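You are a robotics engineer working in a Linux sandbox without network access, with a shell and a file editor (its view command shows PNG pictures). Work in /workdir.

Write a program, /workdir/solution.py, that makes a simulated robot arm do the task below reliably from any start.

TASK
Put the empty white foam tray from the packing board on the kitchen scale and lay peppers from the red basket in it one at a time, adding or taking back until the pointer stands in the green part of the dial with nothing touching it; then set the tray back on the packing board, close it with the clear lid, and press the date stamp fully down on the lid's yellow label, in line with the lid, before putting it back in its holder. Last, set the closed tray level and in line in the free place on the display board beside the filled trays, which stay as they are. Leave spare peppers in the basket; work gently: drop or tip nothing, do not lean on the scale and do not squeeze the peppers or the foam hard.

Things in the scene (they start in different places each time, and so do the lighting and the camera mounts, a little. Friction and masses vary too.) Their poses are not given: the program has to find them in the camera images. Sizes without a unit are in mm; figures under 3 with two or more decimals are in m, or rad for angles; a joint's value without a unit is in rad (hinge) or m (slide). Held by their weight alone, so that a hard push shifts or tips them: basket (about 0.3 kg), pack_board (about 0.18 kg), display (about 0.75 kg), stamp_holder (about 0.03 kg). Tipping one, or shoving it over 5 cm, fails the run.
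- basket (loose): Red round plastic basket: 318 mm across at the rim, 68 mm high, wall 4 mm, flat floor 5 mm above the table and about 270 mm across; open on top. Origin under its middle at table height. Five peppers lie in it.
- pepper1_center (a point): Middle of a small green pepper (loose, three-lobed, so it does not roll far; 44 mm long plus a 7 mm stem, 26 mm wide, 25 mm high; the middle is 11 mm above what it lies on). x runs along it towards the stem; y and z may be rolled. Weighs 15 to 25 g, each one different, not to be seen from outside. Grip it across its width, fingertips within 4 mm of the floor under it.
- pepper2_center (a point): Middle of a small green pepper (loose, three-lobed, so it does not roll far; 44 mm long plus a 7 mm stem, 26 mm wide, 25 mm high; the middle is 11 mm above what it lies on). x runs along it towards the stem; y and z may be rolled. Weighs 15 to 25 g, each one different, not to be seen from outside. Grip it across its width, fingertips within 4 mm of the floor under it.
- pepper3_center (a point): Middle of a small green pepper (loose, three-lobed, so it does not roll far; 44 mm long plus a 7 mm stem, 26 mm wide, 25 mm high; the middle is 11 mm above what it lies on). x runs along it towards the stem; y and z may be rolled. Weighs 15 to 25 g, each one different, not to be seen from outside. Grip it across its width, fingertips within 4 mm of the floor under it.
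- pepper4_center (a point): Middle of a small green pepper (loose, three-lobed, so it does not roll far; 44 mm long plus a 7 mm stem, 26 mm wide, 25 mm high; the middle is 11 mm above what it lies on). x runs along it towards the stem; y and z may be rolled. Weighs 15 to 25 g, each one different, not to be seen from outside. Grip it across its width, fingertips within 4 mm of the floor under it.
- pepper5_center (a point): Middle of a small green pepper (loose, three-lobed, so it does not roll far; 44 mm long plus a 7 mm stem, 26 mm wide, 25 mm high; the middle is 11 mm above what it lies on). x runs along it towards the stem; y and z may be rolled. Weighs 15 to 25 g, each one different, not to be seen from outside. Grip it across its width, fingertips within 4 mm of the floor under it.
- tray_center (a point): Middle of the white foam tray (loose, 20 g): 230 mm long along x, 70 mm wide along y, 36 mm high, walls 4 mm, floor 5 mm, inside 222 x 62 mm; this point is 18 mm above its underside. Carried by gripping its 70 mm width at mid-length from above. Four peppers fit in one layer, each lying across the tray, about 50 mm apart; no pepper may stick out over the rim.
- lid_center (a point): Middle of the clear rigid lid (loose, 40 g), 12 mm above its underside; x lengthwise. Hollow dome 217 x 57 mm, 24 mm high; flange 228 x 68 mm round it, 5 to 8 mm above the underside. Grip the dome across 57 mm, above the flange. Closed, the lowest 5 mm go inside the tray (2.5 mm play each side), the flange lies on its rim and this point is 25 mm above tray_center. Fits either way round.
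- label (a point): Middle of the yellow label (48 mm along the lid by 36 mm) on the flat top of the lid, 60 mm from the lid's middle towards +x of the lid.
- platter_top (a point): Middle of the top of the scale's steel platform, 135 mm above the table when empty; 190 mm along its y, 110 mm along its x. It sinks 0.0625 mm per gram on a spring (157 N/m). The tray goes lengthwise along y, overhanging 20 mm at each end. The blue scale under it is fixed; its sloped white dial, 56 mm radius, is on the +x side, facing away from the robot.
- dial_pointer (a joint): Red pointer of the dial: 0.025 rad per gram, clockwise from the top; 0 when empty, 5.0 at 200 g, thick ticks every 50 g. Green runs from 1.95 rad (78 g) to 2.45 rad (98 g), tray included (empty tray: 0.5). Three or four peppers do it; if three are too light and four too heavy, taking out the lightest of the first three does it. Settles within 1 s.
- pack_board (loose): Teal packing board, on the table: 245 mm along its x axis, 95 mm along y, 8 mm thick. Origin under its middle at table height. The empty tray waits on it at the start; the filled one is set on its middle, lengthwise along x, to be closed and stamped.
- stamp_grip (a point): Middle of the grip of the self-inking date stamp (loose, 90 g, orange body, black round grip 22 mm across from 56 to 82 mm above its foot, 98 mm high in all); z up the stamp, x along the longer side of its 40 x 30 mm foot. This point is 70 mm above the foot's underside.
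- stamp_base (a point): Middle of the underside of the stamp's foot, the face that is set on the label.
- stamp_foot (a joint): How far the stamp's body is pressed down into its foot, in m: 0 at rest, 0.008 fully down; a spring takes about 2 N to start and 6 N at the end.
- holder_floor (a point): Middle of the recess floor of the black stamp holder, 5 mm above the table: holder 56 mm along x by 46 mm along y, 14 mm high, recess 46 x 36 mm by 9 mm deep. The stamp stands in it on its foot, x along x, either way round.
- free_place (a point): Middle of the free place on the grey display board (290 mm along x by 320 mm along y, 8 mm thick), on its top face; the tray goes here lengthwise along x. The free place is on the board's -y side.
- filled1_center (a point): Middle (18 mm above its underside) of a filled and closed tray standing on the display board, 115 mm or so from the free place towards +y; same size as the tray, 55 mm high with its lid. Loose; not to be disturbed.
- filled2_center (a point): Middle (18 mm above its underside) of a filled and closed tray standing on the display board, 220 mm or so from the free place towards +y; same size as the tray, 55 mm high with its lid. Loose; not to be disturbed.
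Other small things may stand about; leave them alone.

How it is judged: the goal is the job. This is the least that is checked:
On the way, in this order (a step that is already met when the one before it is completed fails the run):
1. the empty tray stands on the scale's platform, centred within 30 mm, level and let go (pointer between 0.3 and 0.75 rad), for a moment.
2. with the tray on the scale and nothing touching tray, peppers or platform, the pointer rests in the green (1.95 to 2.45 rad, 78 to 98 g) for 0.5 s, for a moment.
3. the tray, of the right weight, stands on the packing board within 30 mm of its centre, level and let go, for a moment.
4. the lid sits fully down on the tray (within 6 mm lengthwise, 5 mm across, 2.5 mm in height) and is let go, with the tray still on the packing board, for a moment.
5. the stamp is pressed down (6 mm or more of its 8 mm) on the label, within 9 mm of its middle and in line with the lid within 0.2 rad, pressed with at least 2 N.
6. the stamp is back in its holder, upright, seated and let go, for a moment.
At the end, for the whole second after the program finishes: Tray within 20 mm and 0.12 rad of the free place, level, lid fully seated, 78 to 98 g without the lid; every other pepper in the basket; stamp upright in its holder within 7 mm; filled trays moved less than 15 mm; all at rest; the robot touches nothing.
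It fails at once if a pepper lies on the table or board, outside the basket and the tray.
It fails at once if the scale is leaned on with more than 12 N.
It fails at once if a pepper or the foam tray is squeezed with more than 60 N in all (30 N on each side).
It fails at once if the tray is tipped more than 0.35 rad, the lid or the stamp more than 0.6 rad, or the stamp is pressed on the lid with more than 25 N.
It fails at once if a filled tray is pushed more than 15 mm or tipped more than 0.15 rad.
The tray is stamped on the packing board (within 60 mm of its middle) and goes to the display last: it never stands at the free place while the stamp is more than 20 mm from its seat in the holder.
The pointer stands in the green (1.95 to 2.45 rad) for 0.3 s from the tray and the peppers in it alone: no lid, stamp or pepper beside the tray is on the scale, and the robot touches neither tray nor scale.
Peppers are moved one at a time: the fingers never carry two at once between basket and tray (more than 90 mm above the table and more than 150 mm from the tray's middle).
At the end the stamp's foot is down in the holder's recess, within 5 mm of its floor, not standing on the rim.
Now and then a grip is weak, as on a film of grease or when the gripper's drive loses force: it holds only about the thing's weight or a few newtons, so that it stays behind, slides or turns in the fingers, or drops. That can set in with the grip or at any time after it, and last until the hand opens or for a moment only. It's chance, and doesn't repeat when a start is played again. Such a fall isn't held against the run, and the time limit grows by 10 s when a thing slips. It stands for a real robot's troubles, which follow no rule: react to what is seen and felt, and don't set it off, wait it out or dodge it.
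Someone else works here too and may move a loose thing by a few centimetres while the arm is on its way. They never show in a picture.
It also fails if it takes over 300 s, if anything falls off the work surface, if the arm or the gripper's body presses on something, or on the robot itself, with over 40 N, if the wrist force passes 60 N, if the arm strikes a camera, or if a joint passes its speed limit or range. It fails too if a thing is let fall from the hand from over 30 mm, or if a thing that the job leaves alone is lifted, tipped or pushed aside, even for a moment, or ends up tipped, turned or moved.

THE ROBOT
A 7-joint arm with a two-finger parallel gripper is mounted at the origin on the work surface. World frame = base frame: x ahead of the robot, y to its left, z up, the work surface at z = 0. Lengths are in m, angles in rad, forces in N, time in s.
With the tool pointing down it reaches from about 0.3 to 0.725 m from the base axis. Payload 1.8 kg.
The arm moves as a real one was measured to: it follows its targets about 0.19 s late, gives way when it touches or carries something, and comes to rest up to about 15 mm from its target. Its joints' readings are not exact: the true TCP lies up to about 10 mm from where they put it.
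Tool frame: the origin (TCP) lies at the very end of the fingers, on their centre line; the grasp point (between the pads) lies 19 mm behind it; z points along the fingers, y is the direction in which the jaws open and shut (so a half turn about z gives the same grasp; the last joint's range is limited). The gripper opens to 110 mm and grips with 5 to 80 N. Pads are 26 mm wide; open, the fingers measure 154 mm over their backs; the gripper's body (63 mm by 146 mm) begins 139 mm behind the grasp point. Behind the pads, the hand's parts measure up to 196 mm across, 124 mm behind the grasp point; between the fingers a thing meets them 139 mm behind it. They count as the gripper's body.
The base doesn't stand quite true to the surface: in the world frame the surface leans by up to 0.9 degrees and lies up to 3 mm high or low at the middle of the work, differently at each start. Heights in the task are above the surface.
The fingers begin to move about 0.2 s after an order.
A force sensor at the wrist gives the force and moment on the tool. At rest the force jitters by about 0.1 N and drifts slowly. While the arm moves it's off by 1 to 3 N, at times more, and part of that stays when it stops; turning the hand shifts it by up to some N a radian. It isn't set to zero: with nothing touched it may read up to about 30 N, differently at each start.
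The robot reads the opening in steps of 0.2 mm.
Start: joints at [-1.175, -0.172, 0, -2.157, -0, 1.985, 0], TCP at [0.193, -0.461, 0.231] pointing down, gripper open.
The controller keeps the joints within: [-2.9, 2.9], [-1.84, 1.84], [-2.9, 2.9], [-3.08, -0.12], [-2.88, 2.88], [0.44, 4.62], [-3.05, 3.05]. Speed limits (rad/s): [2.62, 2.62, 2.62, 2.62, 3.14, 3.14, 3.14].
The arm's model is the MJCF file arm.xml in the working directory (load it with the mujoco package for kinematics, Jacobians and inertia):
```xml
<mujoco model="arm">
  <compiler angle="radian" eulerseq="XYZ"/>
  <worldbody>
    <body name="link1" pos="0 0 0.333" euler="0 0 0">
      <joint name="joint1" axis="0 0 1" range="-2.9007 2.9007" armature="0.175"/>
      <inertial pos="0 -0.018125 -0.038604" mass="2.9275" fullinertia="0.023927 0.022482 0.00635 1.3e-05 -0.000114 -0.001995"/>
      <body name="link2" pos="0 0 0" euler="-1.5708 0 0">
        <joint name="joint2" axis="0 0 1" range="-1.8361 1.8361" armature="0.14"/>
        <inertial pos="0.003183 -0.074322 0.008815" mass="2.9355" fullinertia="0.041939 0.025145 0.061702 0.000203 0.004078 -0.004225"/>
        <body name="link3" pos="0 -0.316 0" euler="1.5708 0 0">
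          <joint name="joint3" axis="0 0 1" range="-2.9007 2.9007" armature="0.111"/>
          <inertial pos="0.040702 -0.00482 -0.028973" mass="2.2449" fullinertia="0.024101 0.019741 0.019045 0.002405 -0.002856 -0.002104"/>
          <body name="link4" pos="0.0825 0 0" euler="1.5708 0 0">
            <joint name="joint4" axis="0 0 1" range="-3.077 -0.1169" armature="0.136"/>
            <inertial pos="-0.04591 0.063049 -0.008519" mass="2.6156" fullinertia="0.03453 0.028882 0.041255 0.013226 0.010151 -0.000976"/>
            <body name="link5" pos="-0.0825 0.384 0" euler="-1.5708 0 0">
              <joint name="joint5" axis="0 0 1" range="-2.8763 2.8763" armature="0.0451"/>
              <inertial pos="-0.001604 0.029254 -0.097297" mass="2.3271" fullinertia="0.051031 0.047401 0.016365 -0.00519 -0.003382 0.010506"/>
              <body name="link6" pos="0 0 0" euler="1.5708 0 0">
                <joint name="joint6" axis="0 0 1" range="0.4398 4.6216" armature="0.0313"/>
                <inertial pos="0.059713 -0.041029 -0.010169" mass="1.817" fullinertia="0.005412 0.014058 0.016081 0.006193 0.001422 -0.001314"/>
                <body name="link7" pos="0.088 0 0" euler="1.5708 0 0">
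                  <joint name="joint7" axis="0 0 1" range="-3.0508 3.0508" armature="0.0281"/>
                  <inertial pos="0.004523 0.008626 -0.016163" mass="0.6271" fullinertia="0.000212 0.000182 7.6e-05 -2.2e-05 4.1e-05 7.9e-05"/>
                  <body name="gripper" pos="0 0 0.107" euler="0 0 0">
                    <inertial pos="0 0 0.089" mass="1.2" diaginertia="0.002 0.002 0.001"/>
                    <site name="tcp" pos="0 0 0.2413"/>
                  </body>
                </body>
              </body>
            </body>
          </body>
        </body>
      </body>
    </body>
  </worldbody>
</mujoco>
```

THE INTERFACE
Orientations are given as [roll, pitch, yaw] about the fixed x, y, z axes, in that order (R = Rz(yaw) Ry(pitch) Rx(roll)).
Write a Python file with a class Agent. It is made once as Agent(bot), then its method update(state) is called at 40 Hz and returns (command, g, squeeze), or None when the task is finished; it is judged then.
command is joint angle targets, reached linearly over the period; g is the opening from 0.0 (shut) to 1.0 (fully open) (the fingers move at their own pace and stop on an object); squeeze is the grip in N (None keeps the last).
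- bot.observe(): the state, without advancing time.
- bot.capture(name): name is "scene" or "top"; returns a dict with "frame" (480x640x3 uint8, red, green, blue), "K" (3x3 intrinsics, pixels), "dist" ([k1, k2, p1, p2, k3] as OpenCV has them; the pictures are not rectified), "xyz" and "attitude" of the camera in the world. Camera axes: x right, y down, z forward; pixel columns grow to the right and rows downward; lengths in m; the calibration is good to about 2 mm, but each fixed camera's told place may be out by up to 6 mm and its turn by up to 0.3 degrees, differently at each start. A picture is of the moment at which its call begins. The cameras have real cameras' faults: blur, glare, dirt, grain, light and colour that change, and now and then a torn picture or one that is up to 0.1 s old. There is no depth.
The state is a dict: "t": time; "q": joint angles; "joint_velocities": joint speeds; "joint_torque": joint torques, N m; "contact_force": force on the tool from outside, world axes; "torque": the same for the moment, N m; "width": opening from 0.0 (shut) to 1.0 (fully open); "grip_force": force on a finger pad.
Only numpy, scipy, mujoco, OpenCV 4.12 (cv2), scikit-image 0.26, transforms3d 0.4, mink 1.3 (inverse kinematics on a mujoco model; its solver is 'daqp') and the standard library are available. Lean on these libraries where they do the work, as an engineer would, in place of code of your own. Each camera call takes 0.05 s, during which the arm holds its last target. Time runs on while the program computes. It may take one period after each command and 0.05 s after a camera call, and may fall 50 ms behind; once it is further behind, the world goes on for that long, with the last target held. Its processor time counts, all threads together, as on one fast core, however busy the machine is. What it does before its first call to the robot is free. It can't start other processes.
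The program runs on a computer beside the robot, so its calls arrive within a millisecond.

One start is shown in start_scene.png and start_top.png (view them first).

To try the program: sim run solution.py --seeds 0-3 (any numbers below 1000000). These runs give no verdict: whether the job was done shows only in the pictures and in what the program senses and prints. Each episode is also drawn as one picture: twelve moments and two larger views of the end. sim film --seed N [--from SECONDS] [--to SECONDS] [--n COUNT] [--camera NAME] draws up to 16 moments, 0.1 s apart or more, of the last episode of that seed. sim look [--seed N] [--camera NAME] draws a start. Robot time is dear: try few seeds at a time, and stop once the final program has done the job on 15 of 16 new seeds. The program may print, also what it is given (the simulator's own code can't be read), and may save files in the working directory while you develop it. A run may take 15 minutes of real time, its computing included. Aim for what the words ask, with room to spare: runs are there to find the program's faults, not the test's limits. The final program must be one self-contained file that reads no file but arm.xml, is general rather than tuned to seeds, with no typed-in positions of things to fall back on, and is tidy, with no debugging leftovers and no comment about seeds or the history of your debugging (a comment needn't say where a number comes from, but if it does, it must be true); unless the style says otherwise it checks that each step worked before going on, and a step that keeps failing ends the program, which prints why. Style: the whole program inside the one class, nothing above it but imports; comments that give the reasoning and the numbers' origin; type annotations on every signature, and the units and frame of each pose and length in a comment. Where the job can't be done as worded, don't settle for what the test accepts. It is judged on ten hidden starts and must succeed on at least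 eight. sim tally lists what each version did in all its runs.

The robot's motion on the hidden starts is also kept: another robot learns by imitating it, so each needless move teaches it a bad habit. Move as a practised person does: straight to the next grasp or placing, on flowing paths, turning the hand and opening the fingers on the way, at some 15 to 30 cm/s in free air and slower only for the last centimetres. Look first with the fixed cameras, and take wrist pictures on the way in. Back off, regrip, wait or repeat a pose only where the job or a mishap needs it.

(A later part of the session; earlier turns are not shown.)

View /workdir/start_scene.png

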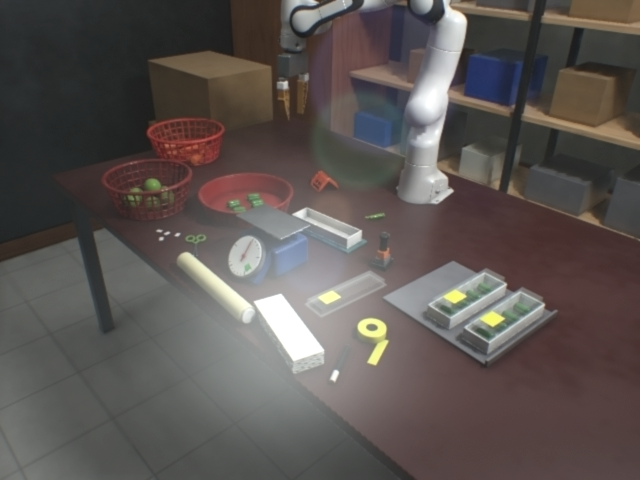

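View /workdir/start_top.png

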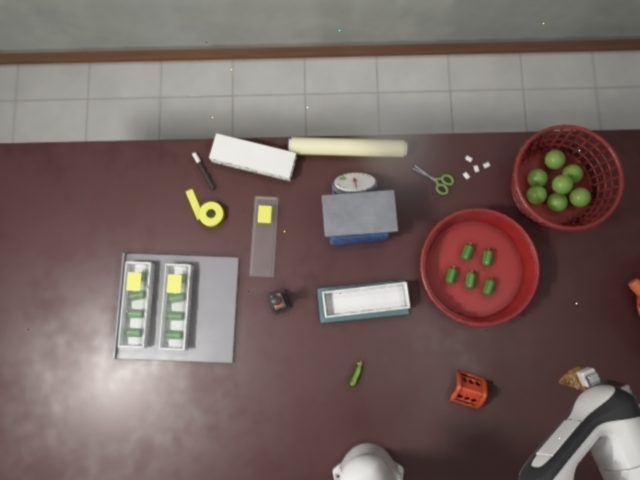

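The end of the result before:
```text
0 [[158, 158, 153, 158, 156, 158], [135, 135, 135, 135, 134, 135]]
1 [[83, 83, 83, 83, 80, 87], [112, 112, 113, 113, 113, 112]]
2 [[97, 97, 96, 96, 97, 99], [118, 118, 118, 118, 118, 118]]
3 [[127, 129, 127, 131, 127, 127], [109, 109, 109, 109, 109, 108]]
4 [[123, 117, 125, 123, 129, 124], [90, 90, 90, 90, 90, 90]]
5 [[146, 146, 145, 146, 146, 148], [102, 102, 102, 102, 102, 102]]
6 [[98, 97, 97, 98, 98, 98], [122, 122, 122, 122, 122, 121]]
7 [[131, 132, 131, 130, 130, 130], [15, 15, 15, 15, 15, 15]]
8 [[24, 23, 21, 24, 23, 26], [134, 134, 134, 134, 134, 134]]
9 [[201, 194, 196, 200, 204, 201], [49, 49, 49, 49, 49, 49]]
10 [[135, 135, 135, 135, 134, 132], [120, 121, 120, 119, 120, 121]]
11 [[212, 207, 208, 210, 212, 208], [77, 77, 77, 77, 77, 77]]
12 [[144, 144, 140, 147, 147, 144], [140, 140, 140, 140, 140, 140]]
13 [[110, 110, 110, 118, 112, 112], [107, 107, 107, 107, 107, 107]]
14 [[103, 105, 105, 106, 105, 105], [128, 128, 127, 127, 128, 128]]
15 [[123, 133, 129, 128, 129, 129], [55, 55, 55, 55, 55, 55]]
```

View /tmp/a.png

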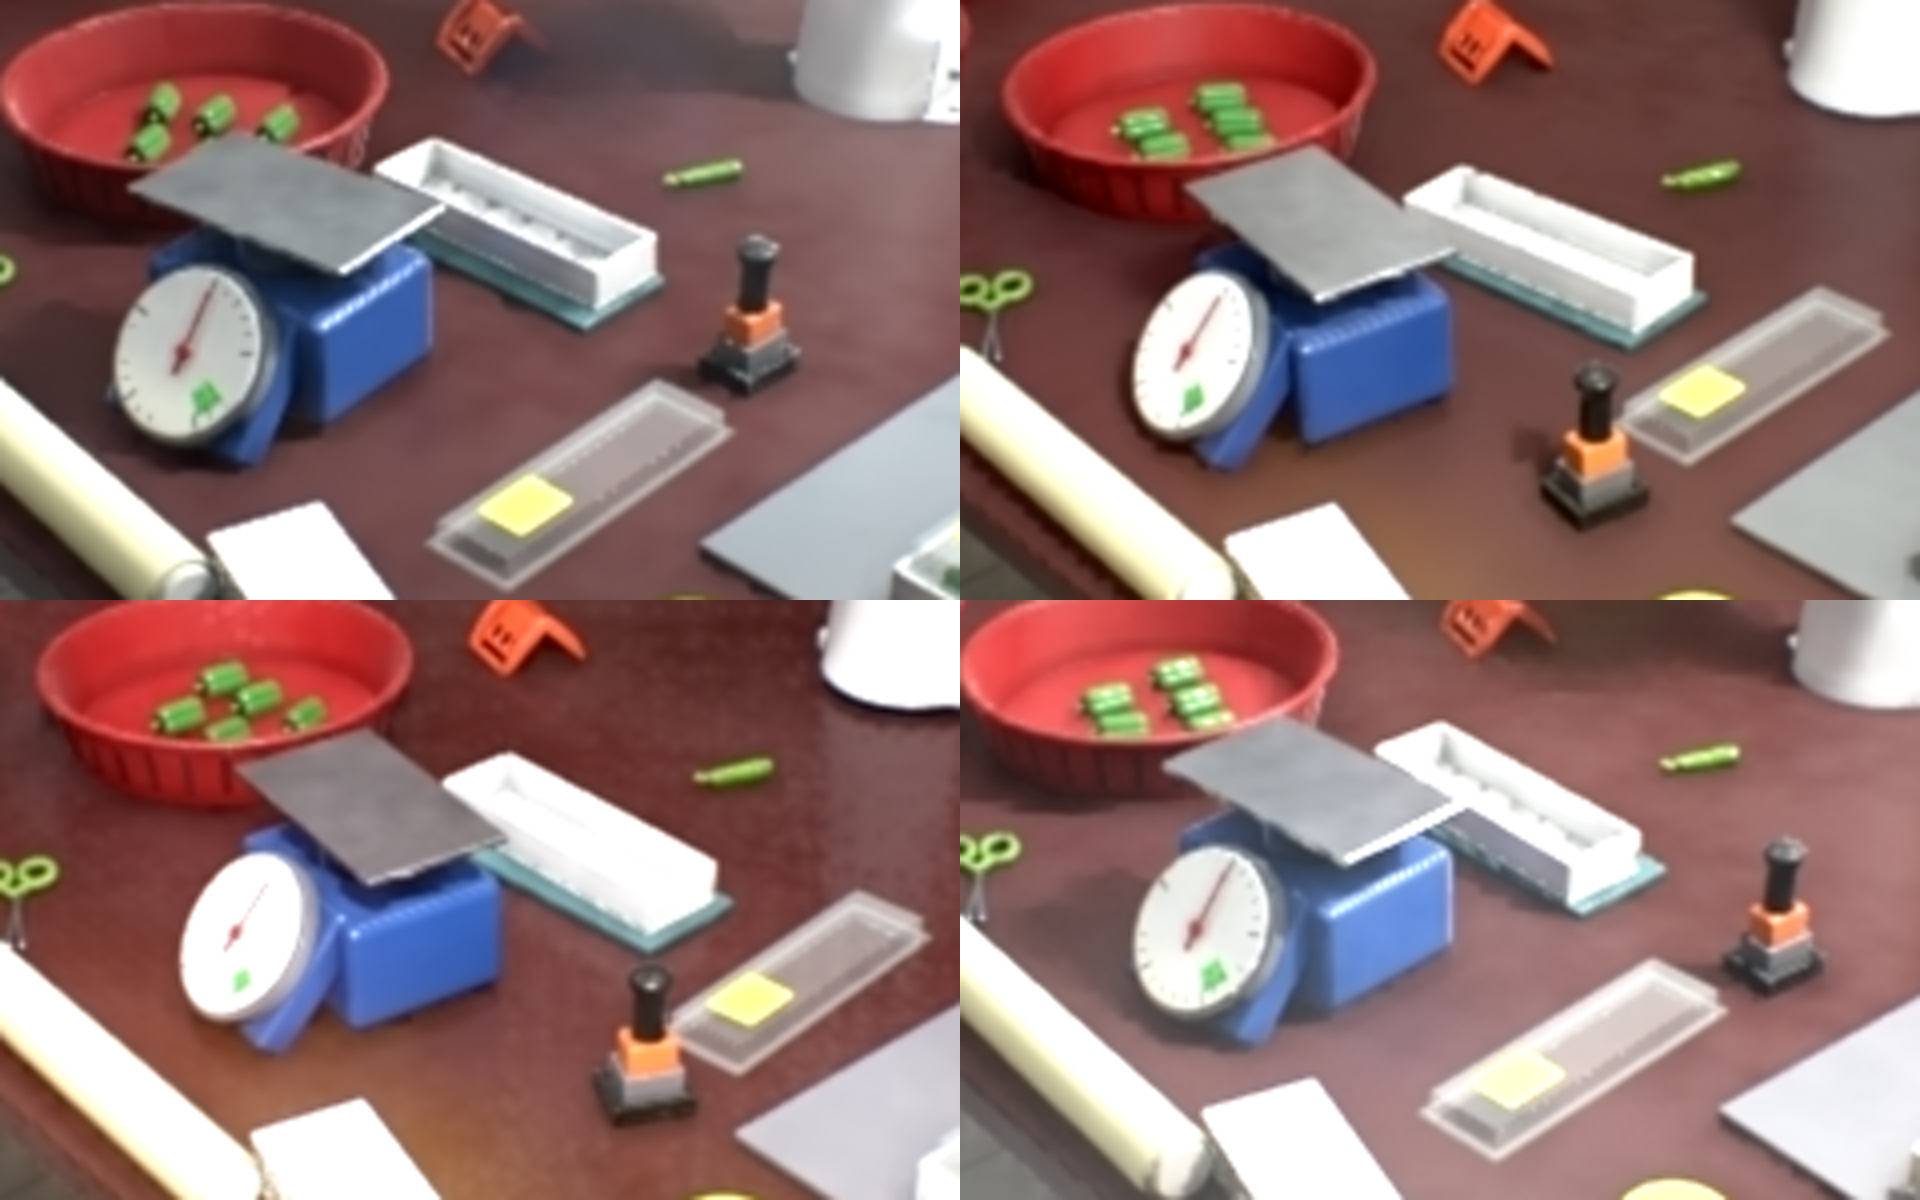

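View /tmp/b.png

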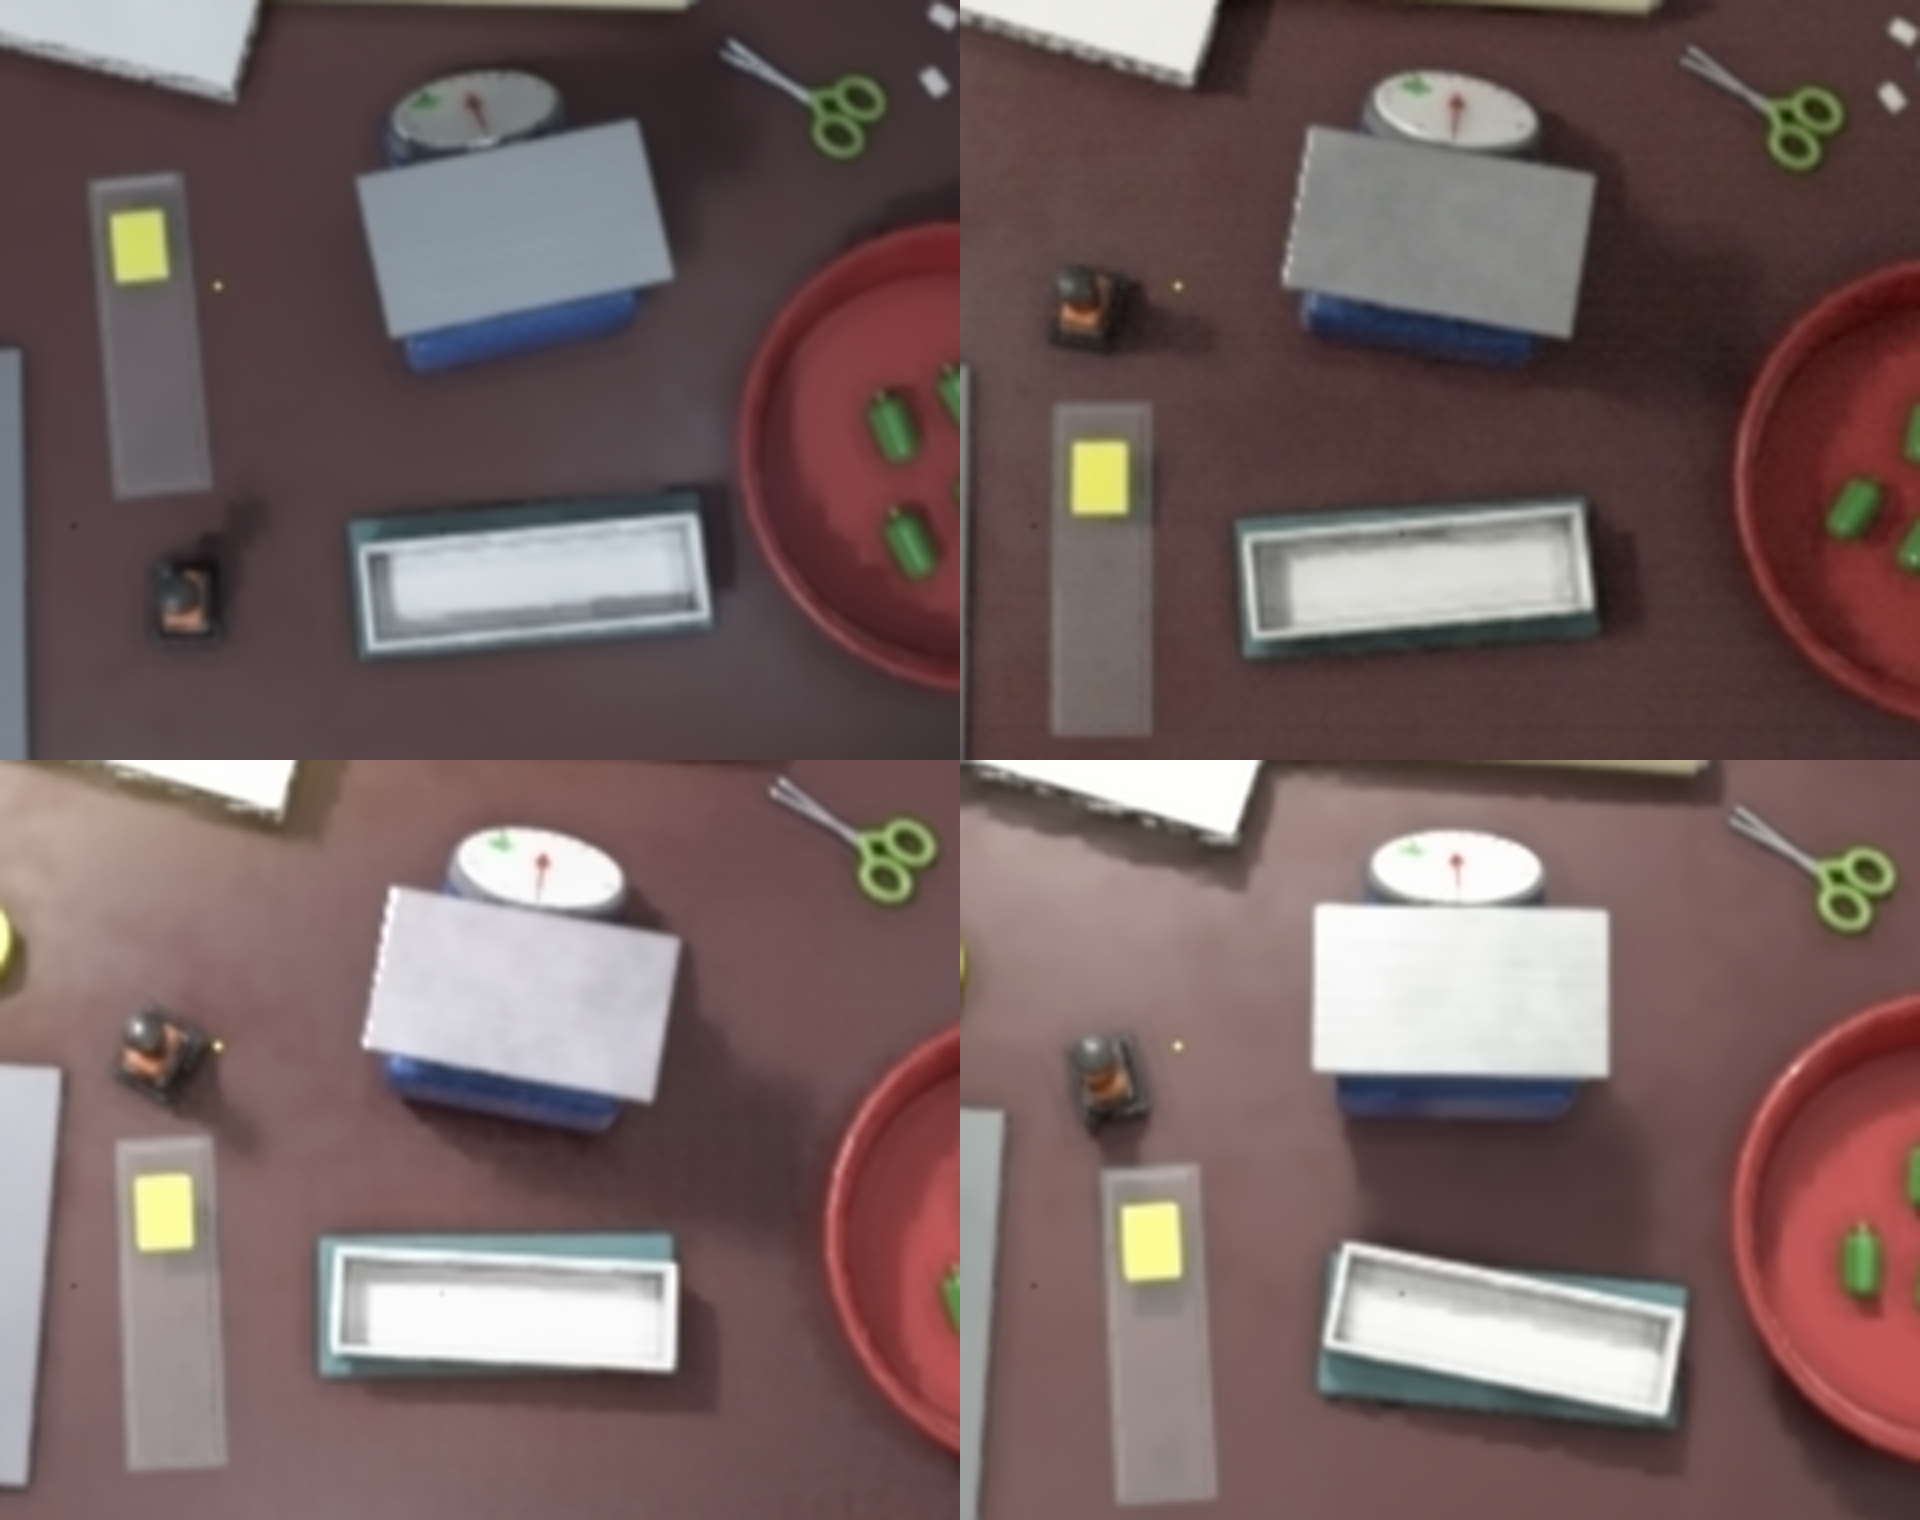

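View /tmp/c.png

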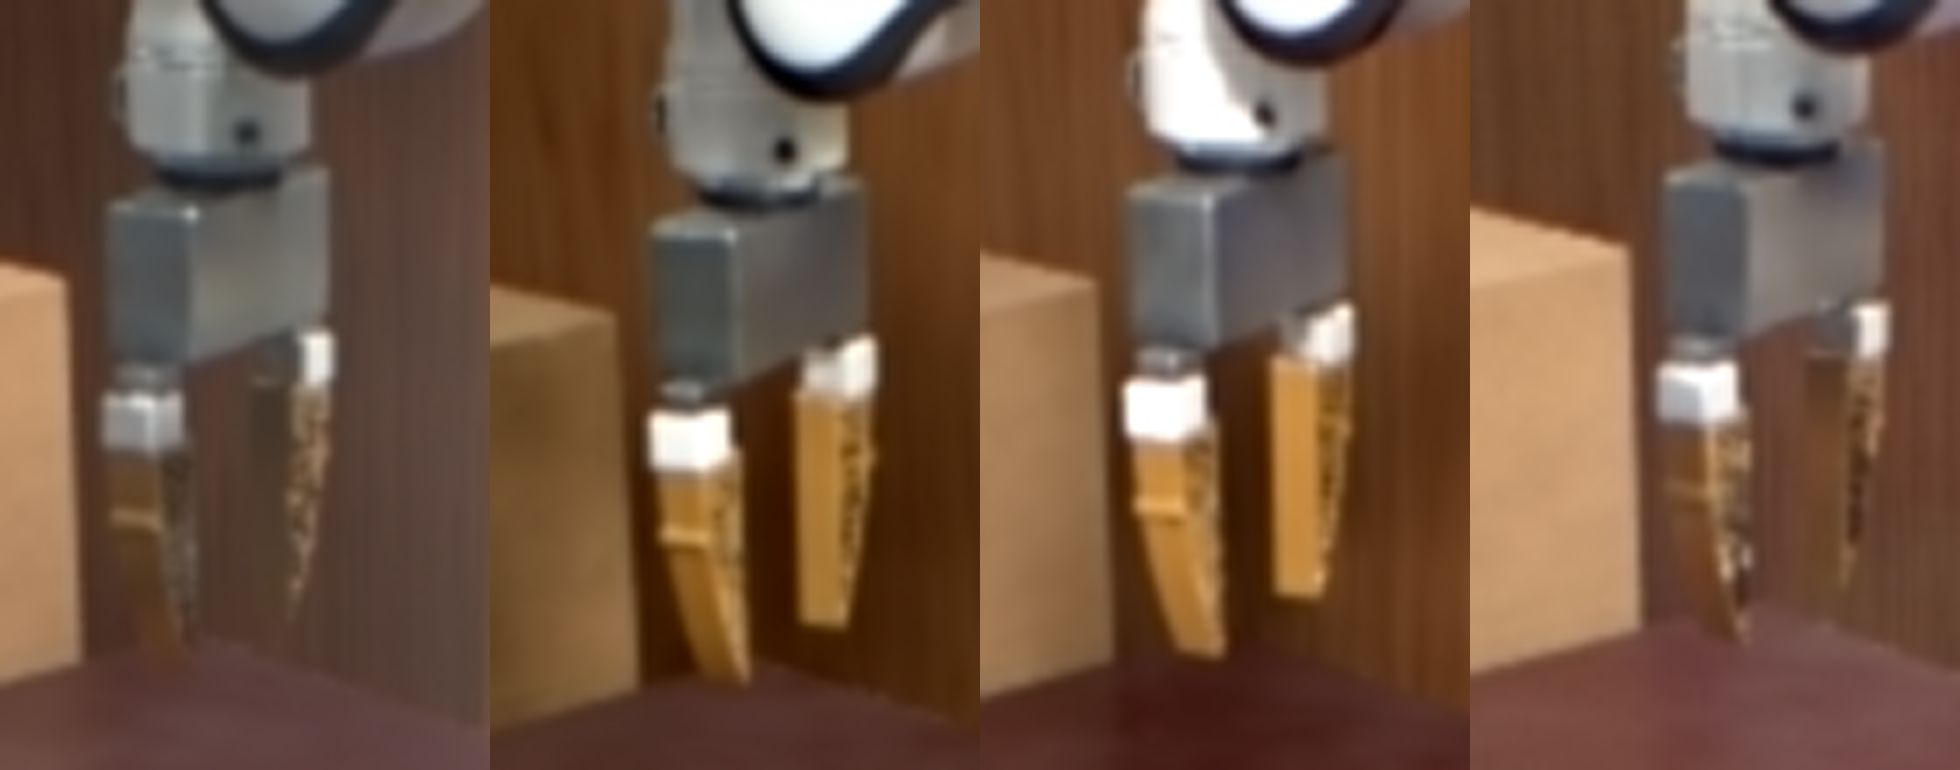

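```bash
cd /workdir; cat > dev/mv.py <<'E'
import numpy as np, pickle, time, mujoco
from scipy.spatial.transform import Rotation as Ro
class Agent:
    def __init__(s,bot):
        s.bot=bot; s.m=mujoco.MjModel.from_xml_path('arm.xml'); s.d=mujoco.MjData(s.m); s.gen=s.run(); s.log=[]; s.pics=[]; s.g=1.
    def fk(s,q):
        s.d.qpos[:]=q; mujoco.mj_kinematics(s.m,s.d); mujoco.mj_comPos(s.m,s.d)
        J=np.zeros((6,7)); mujoco.mj_jacSite(s.m,s.d,J[:3],J[3:],0)
        return s.d.site_xpos[0].copy(),s.d.site_xmat[0].reshape(3,3).copy(),J
    def ik(s,x,q):
        Rt=Ro.from_euler('xyz',[np.pi,0,x[3]]).as_matrix(); q=q.copy()
        for _ in range(4):
            p,R,J=s.fk(q); e=np.r_[x[:3]-p,Ro.from_matrix(Rt@R.T).as_rotvec()]
            k=[0,1,3,4,5,6]; q[k]+=np.linalg.solve(J[:,k],e)
        return q
    def run(s):
        s.q=s.st['q'].copy(); p,R,_=s.fk(s.q); x=np.r_[p,np.arctan2(R[1,0],R[0,0])]; print(x)
        for tgt,T,g in [([.44,0,.13,-1.57],2.8,.85),([.44,0,.07,-1.57],1.2,.85),([.44,0,.2,-1.57],1,.64),([.66,0,.19,-1.57],1.5,.64),([.5,-.35,.19,0],2.5,.4),([.5,-.35,.06,0],1.5,.4),([.5,-.35,.2,0],1,.24),([.55,.22,.2,0],3,.8),([.55,.22,.13,0],1.2,.8),([.46,.38,.13,0],1.4,.8)]:
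            tgt=np.array(tgt); n=int(T*40); s.g=g
            for i in range(1,n+1):
                u=i/n; s.q=s.ik(x+(tgt-x)*(10*u**3-15*u**4+6*u**5),s.q); yield
            x=tgt
            for i in range(40): yield
            p,R,_=s.fk(s.st['q']); print(tgt,np.round((p-x[:3])*1e3,1),np.round((s.st['q']-s.q)*1e3,1),s.st['contact_force'].round(1))
            s.pics.append(dict(st=s.st,top=[s.bot.capture('top') for _ in range(3)],scene=[s.bot.capture('scene') for _ in range(3)]))
        q0=s.q.copy()
        for i in range(240):
            s.q=q0+np.array([1,1,1,1,2,2,3])*0.015*np.sin(i/160*2*np.pi); yield
        pickle.dump((s.log,s.pics),open('data/mv_%d.pkl'%(s.pics[0]['top'][0]['xyz'][2]*1e4),'wb'))
    def update(s,st):
        s.st=st
        try: next(s.gen)
        except StopIteration: return None
        s.log.append((st,s.q.copy(),s.g))
        return s.q,s.g,20
E
time sim run dev/mv.py --seeds 2-3; ls data; python -c "import matplotlib; print(matplotlib.__version__)"
```

```text
seed 2: ran (37.47 s, 0.07 s of it while the program computed)
  peaks (forces smoothed over 0.04 s; joint_speed as a share of its limit): {'wrist_N': 1.88, 'joint_speed': 0.52}; upsets: ['lid was moved 19 mm at 25.7 s']
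  printed:
    [ 0.19310404 -0.46195247  0.23212815 -1.17485554]
    [ 0.44  0.    0.13 -1.57] [-4.9 -2.9  1.5] [-18.   -9.3  13.5  -2.9  -0.  -15.1 -16.2] [-0.1 -2.1 -7.2]
    [ 0.44  0.    0.07 -1.57] [-0.6 -2.5  2.9] [-18.    2.3  13.5  15.3  -0.  -25.8 -16.3] [-0.2 -1.9 -7.2]
    [ 0.44  0.    0.2  -1.57] [ 7.4 -2.9  1.2] [-17.9   3.3  13.5   1.6  -0.   20.4 -16.2] [-0.1 -2.1 -7.3]
    [ 0.66  0.    0.19 -1.57] [ 3.  -0.8  0. ] [-14.9 -11.5  13.5 -21.5   0.1  29.4 -15.2] [-0.  -2.  -7.3]
    [ 0.5  -0.35  0.19  0.  ] [-2.1  2.8  1. ] [  9.8  -2.1  -7.9   1.9   0.  -12.7  15.3] [-0.1 -1.6 -7.3]
    [ 0.5  -0.35  0.06  0.  ] [0.6 0.5 3.1] [  9.8   2.8  -7.9  15.4   0.1 -21.4  15.3] [-0.2 -1.8 -7.3]
    [ 0.5  -0.35  0.2   0.  ] [ 6.5 -3.2  2.6] [ 9.8 -3.7 -7.8 -4.1  0.  24.2 15.3] [-0.3 -1.9 -7.2]
    [0.55 0.22 0.2  0.  ] [ 3.2 -1.1  0.6] [-16.1 -12.1  12.2 -19.    0.   26.8 -15.9] [-0.3 -1.8 -7. ]
    [0.55 0.22 0.13 0.  ] [ 0.9 -1.8  2.9] [-16.1   5.6  12.2  18.1   0.  -22.  -15.9] [-0.2 -1.8 -7.1]
    [0.46 0.38 0.13 0.  ] [-2.2 -4.9  1.3] [-12.7  -6.6   8.2  -3.4   0.  -12.9 -14.9] [-0.2 -1.9 -7.2]
seed 3: ran (37.4 s)
  peaks (forces smoothed over 0.04 s; joint_speed as a share of its limit): {'wrist_N': 1.82, 'joint_speed': 0.52}; upsets: ['lid was moved 25 mm at 4.9 s']
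  printed:
    [ 0.19313331 -0.4619374   0.23213135 -1.17479905]
    [ 0.44  0.    0.13 -1.57] [-4.9 -2.9  1.5] [-18.   -9.3  13.5  -2.9  -0.1 -15.1 -16.2] [ 2.5 -0.2  0.1]
    [ 0.44  0.    0.07 -1.57] [-0.6 -2.5  2.9] [-18.    2.2  13.5  15.3  -0.  -25.8 -16.3] [ 2.4 -0.2  0.2]
    [ 0.44  0.    0.2  -1.57] [ 7.4 -2.9  1.2] [-17.9   3.3  13.5   1.7  -0.1  20.4 -16.2] [ 2.4 -0.1  0.1]
    [ 0.66  0.    0.19 -1.57] [ 3.  -0.7  0. ] [-14.8 -11.5  13.5 -21.5   0.1  29.4 -15.2] [ 2.4 -0.   0.1]
    [ 0.5  -0.35  0.19  0.  ] [-2.1  2.8  1. ] [  9.8  -2.   -7.9   1.9   0.  -12.7  15.3] [ 2.3 -0.1 -0.1]
    [ 0.5  -0.35  0.06  0.  ] [0.5 0.5 3.1] [  9.8   2.7  -7.9  15.4   0.1 -21.4  15.3] [2.4 0.1 0.2]
    [ 0.5  -0.35  0.2   0.  ] [ 6.5 -3.2  2.6] [ 9.8 -3.7 -7.8 -4.1  0.  24.1 15.3] [2.3 0.  0.2]
    [0.55 0.22 0.2  0.  ] [ 3.2 -1.1  0.6] [-16.1 -12.1  12.2 -19.    0.   26.8 -15.9] [2.2 0.  0.2]
    [0.55 0.22 0.13 0.  ] [ 0.9 -1.8  2.9] [-16.1   5.5  12.2  18.    0.1 -22.  -15.9] [2.2 0.3 0.1]
    [0.46 0.38 0.13 0.  ] [-2.2 -4.9  1.3] [-12.8  -6.7   8.3  -3.4   0.1 -12.9 -14.9] [2.1 0.  0.2]
seed 2 drawn, picture: /workdir/pics/film_18_2.png
seed 3 drawn, picture: /workdir/pics/film_18_3.png
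2 run
mv_14782.pkl
mv_14822.pkl
s0.pkl
s1.pkl
s10.pkl
s11.pkl
s12.pkl
s13.pkl
s14.pkl
s15.pkl
s2.pkl
s3.pkl
s4.pkl
s5.pkl
s6.pkl
s7.pkl
s8.pkl
s9.pkl

real	0m33.866s
user	0m0.018s
sys	0m0.004s
Traceback (most recent call last):
  File "<string>", line 1, in <module>
    import matplotlib; print(matplotlib.__version__)
    ^^^^^^^^^^^^^^^^^
ModuleNotFoundError: No module named 'matplotlib'
```

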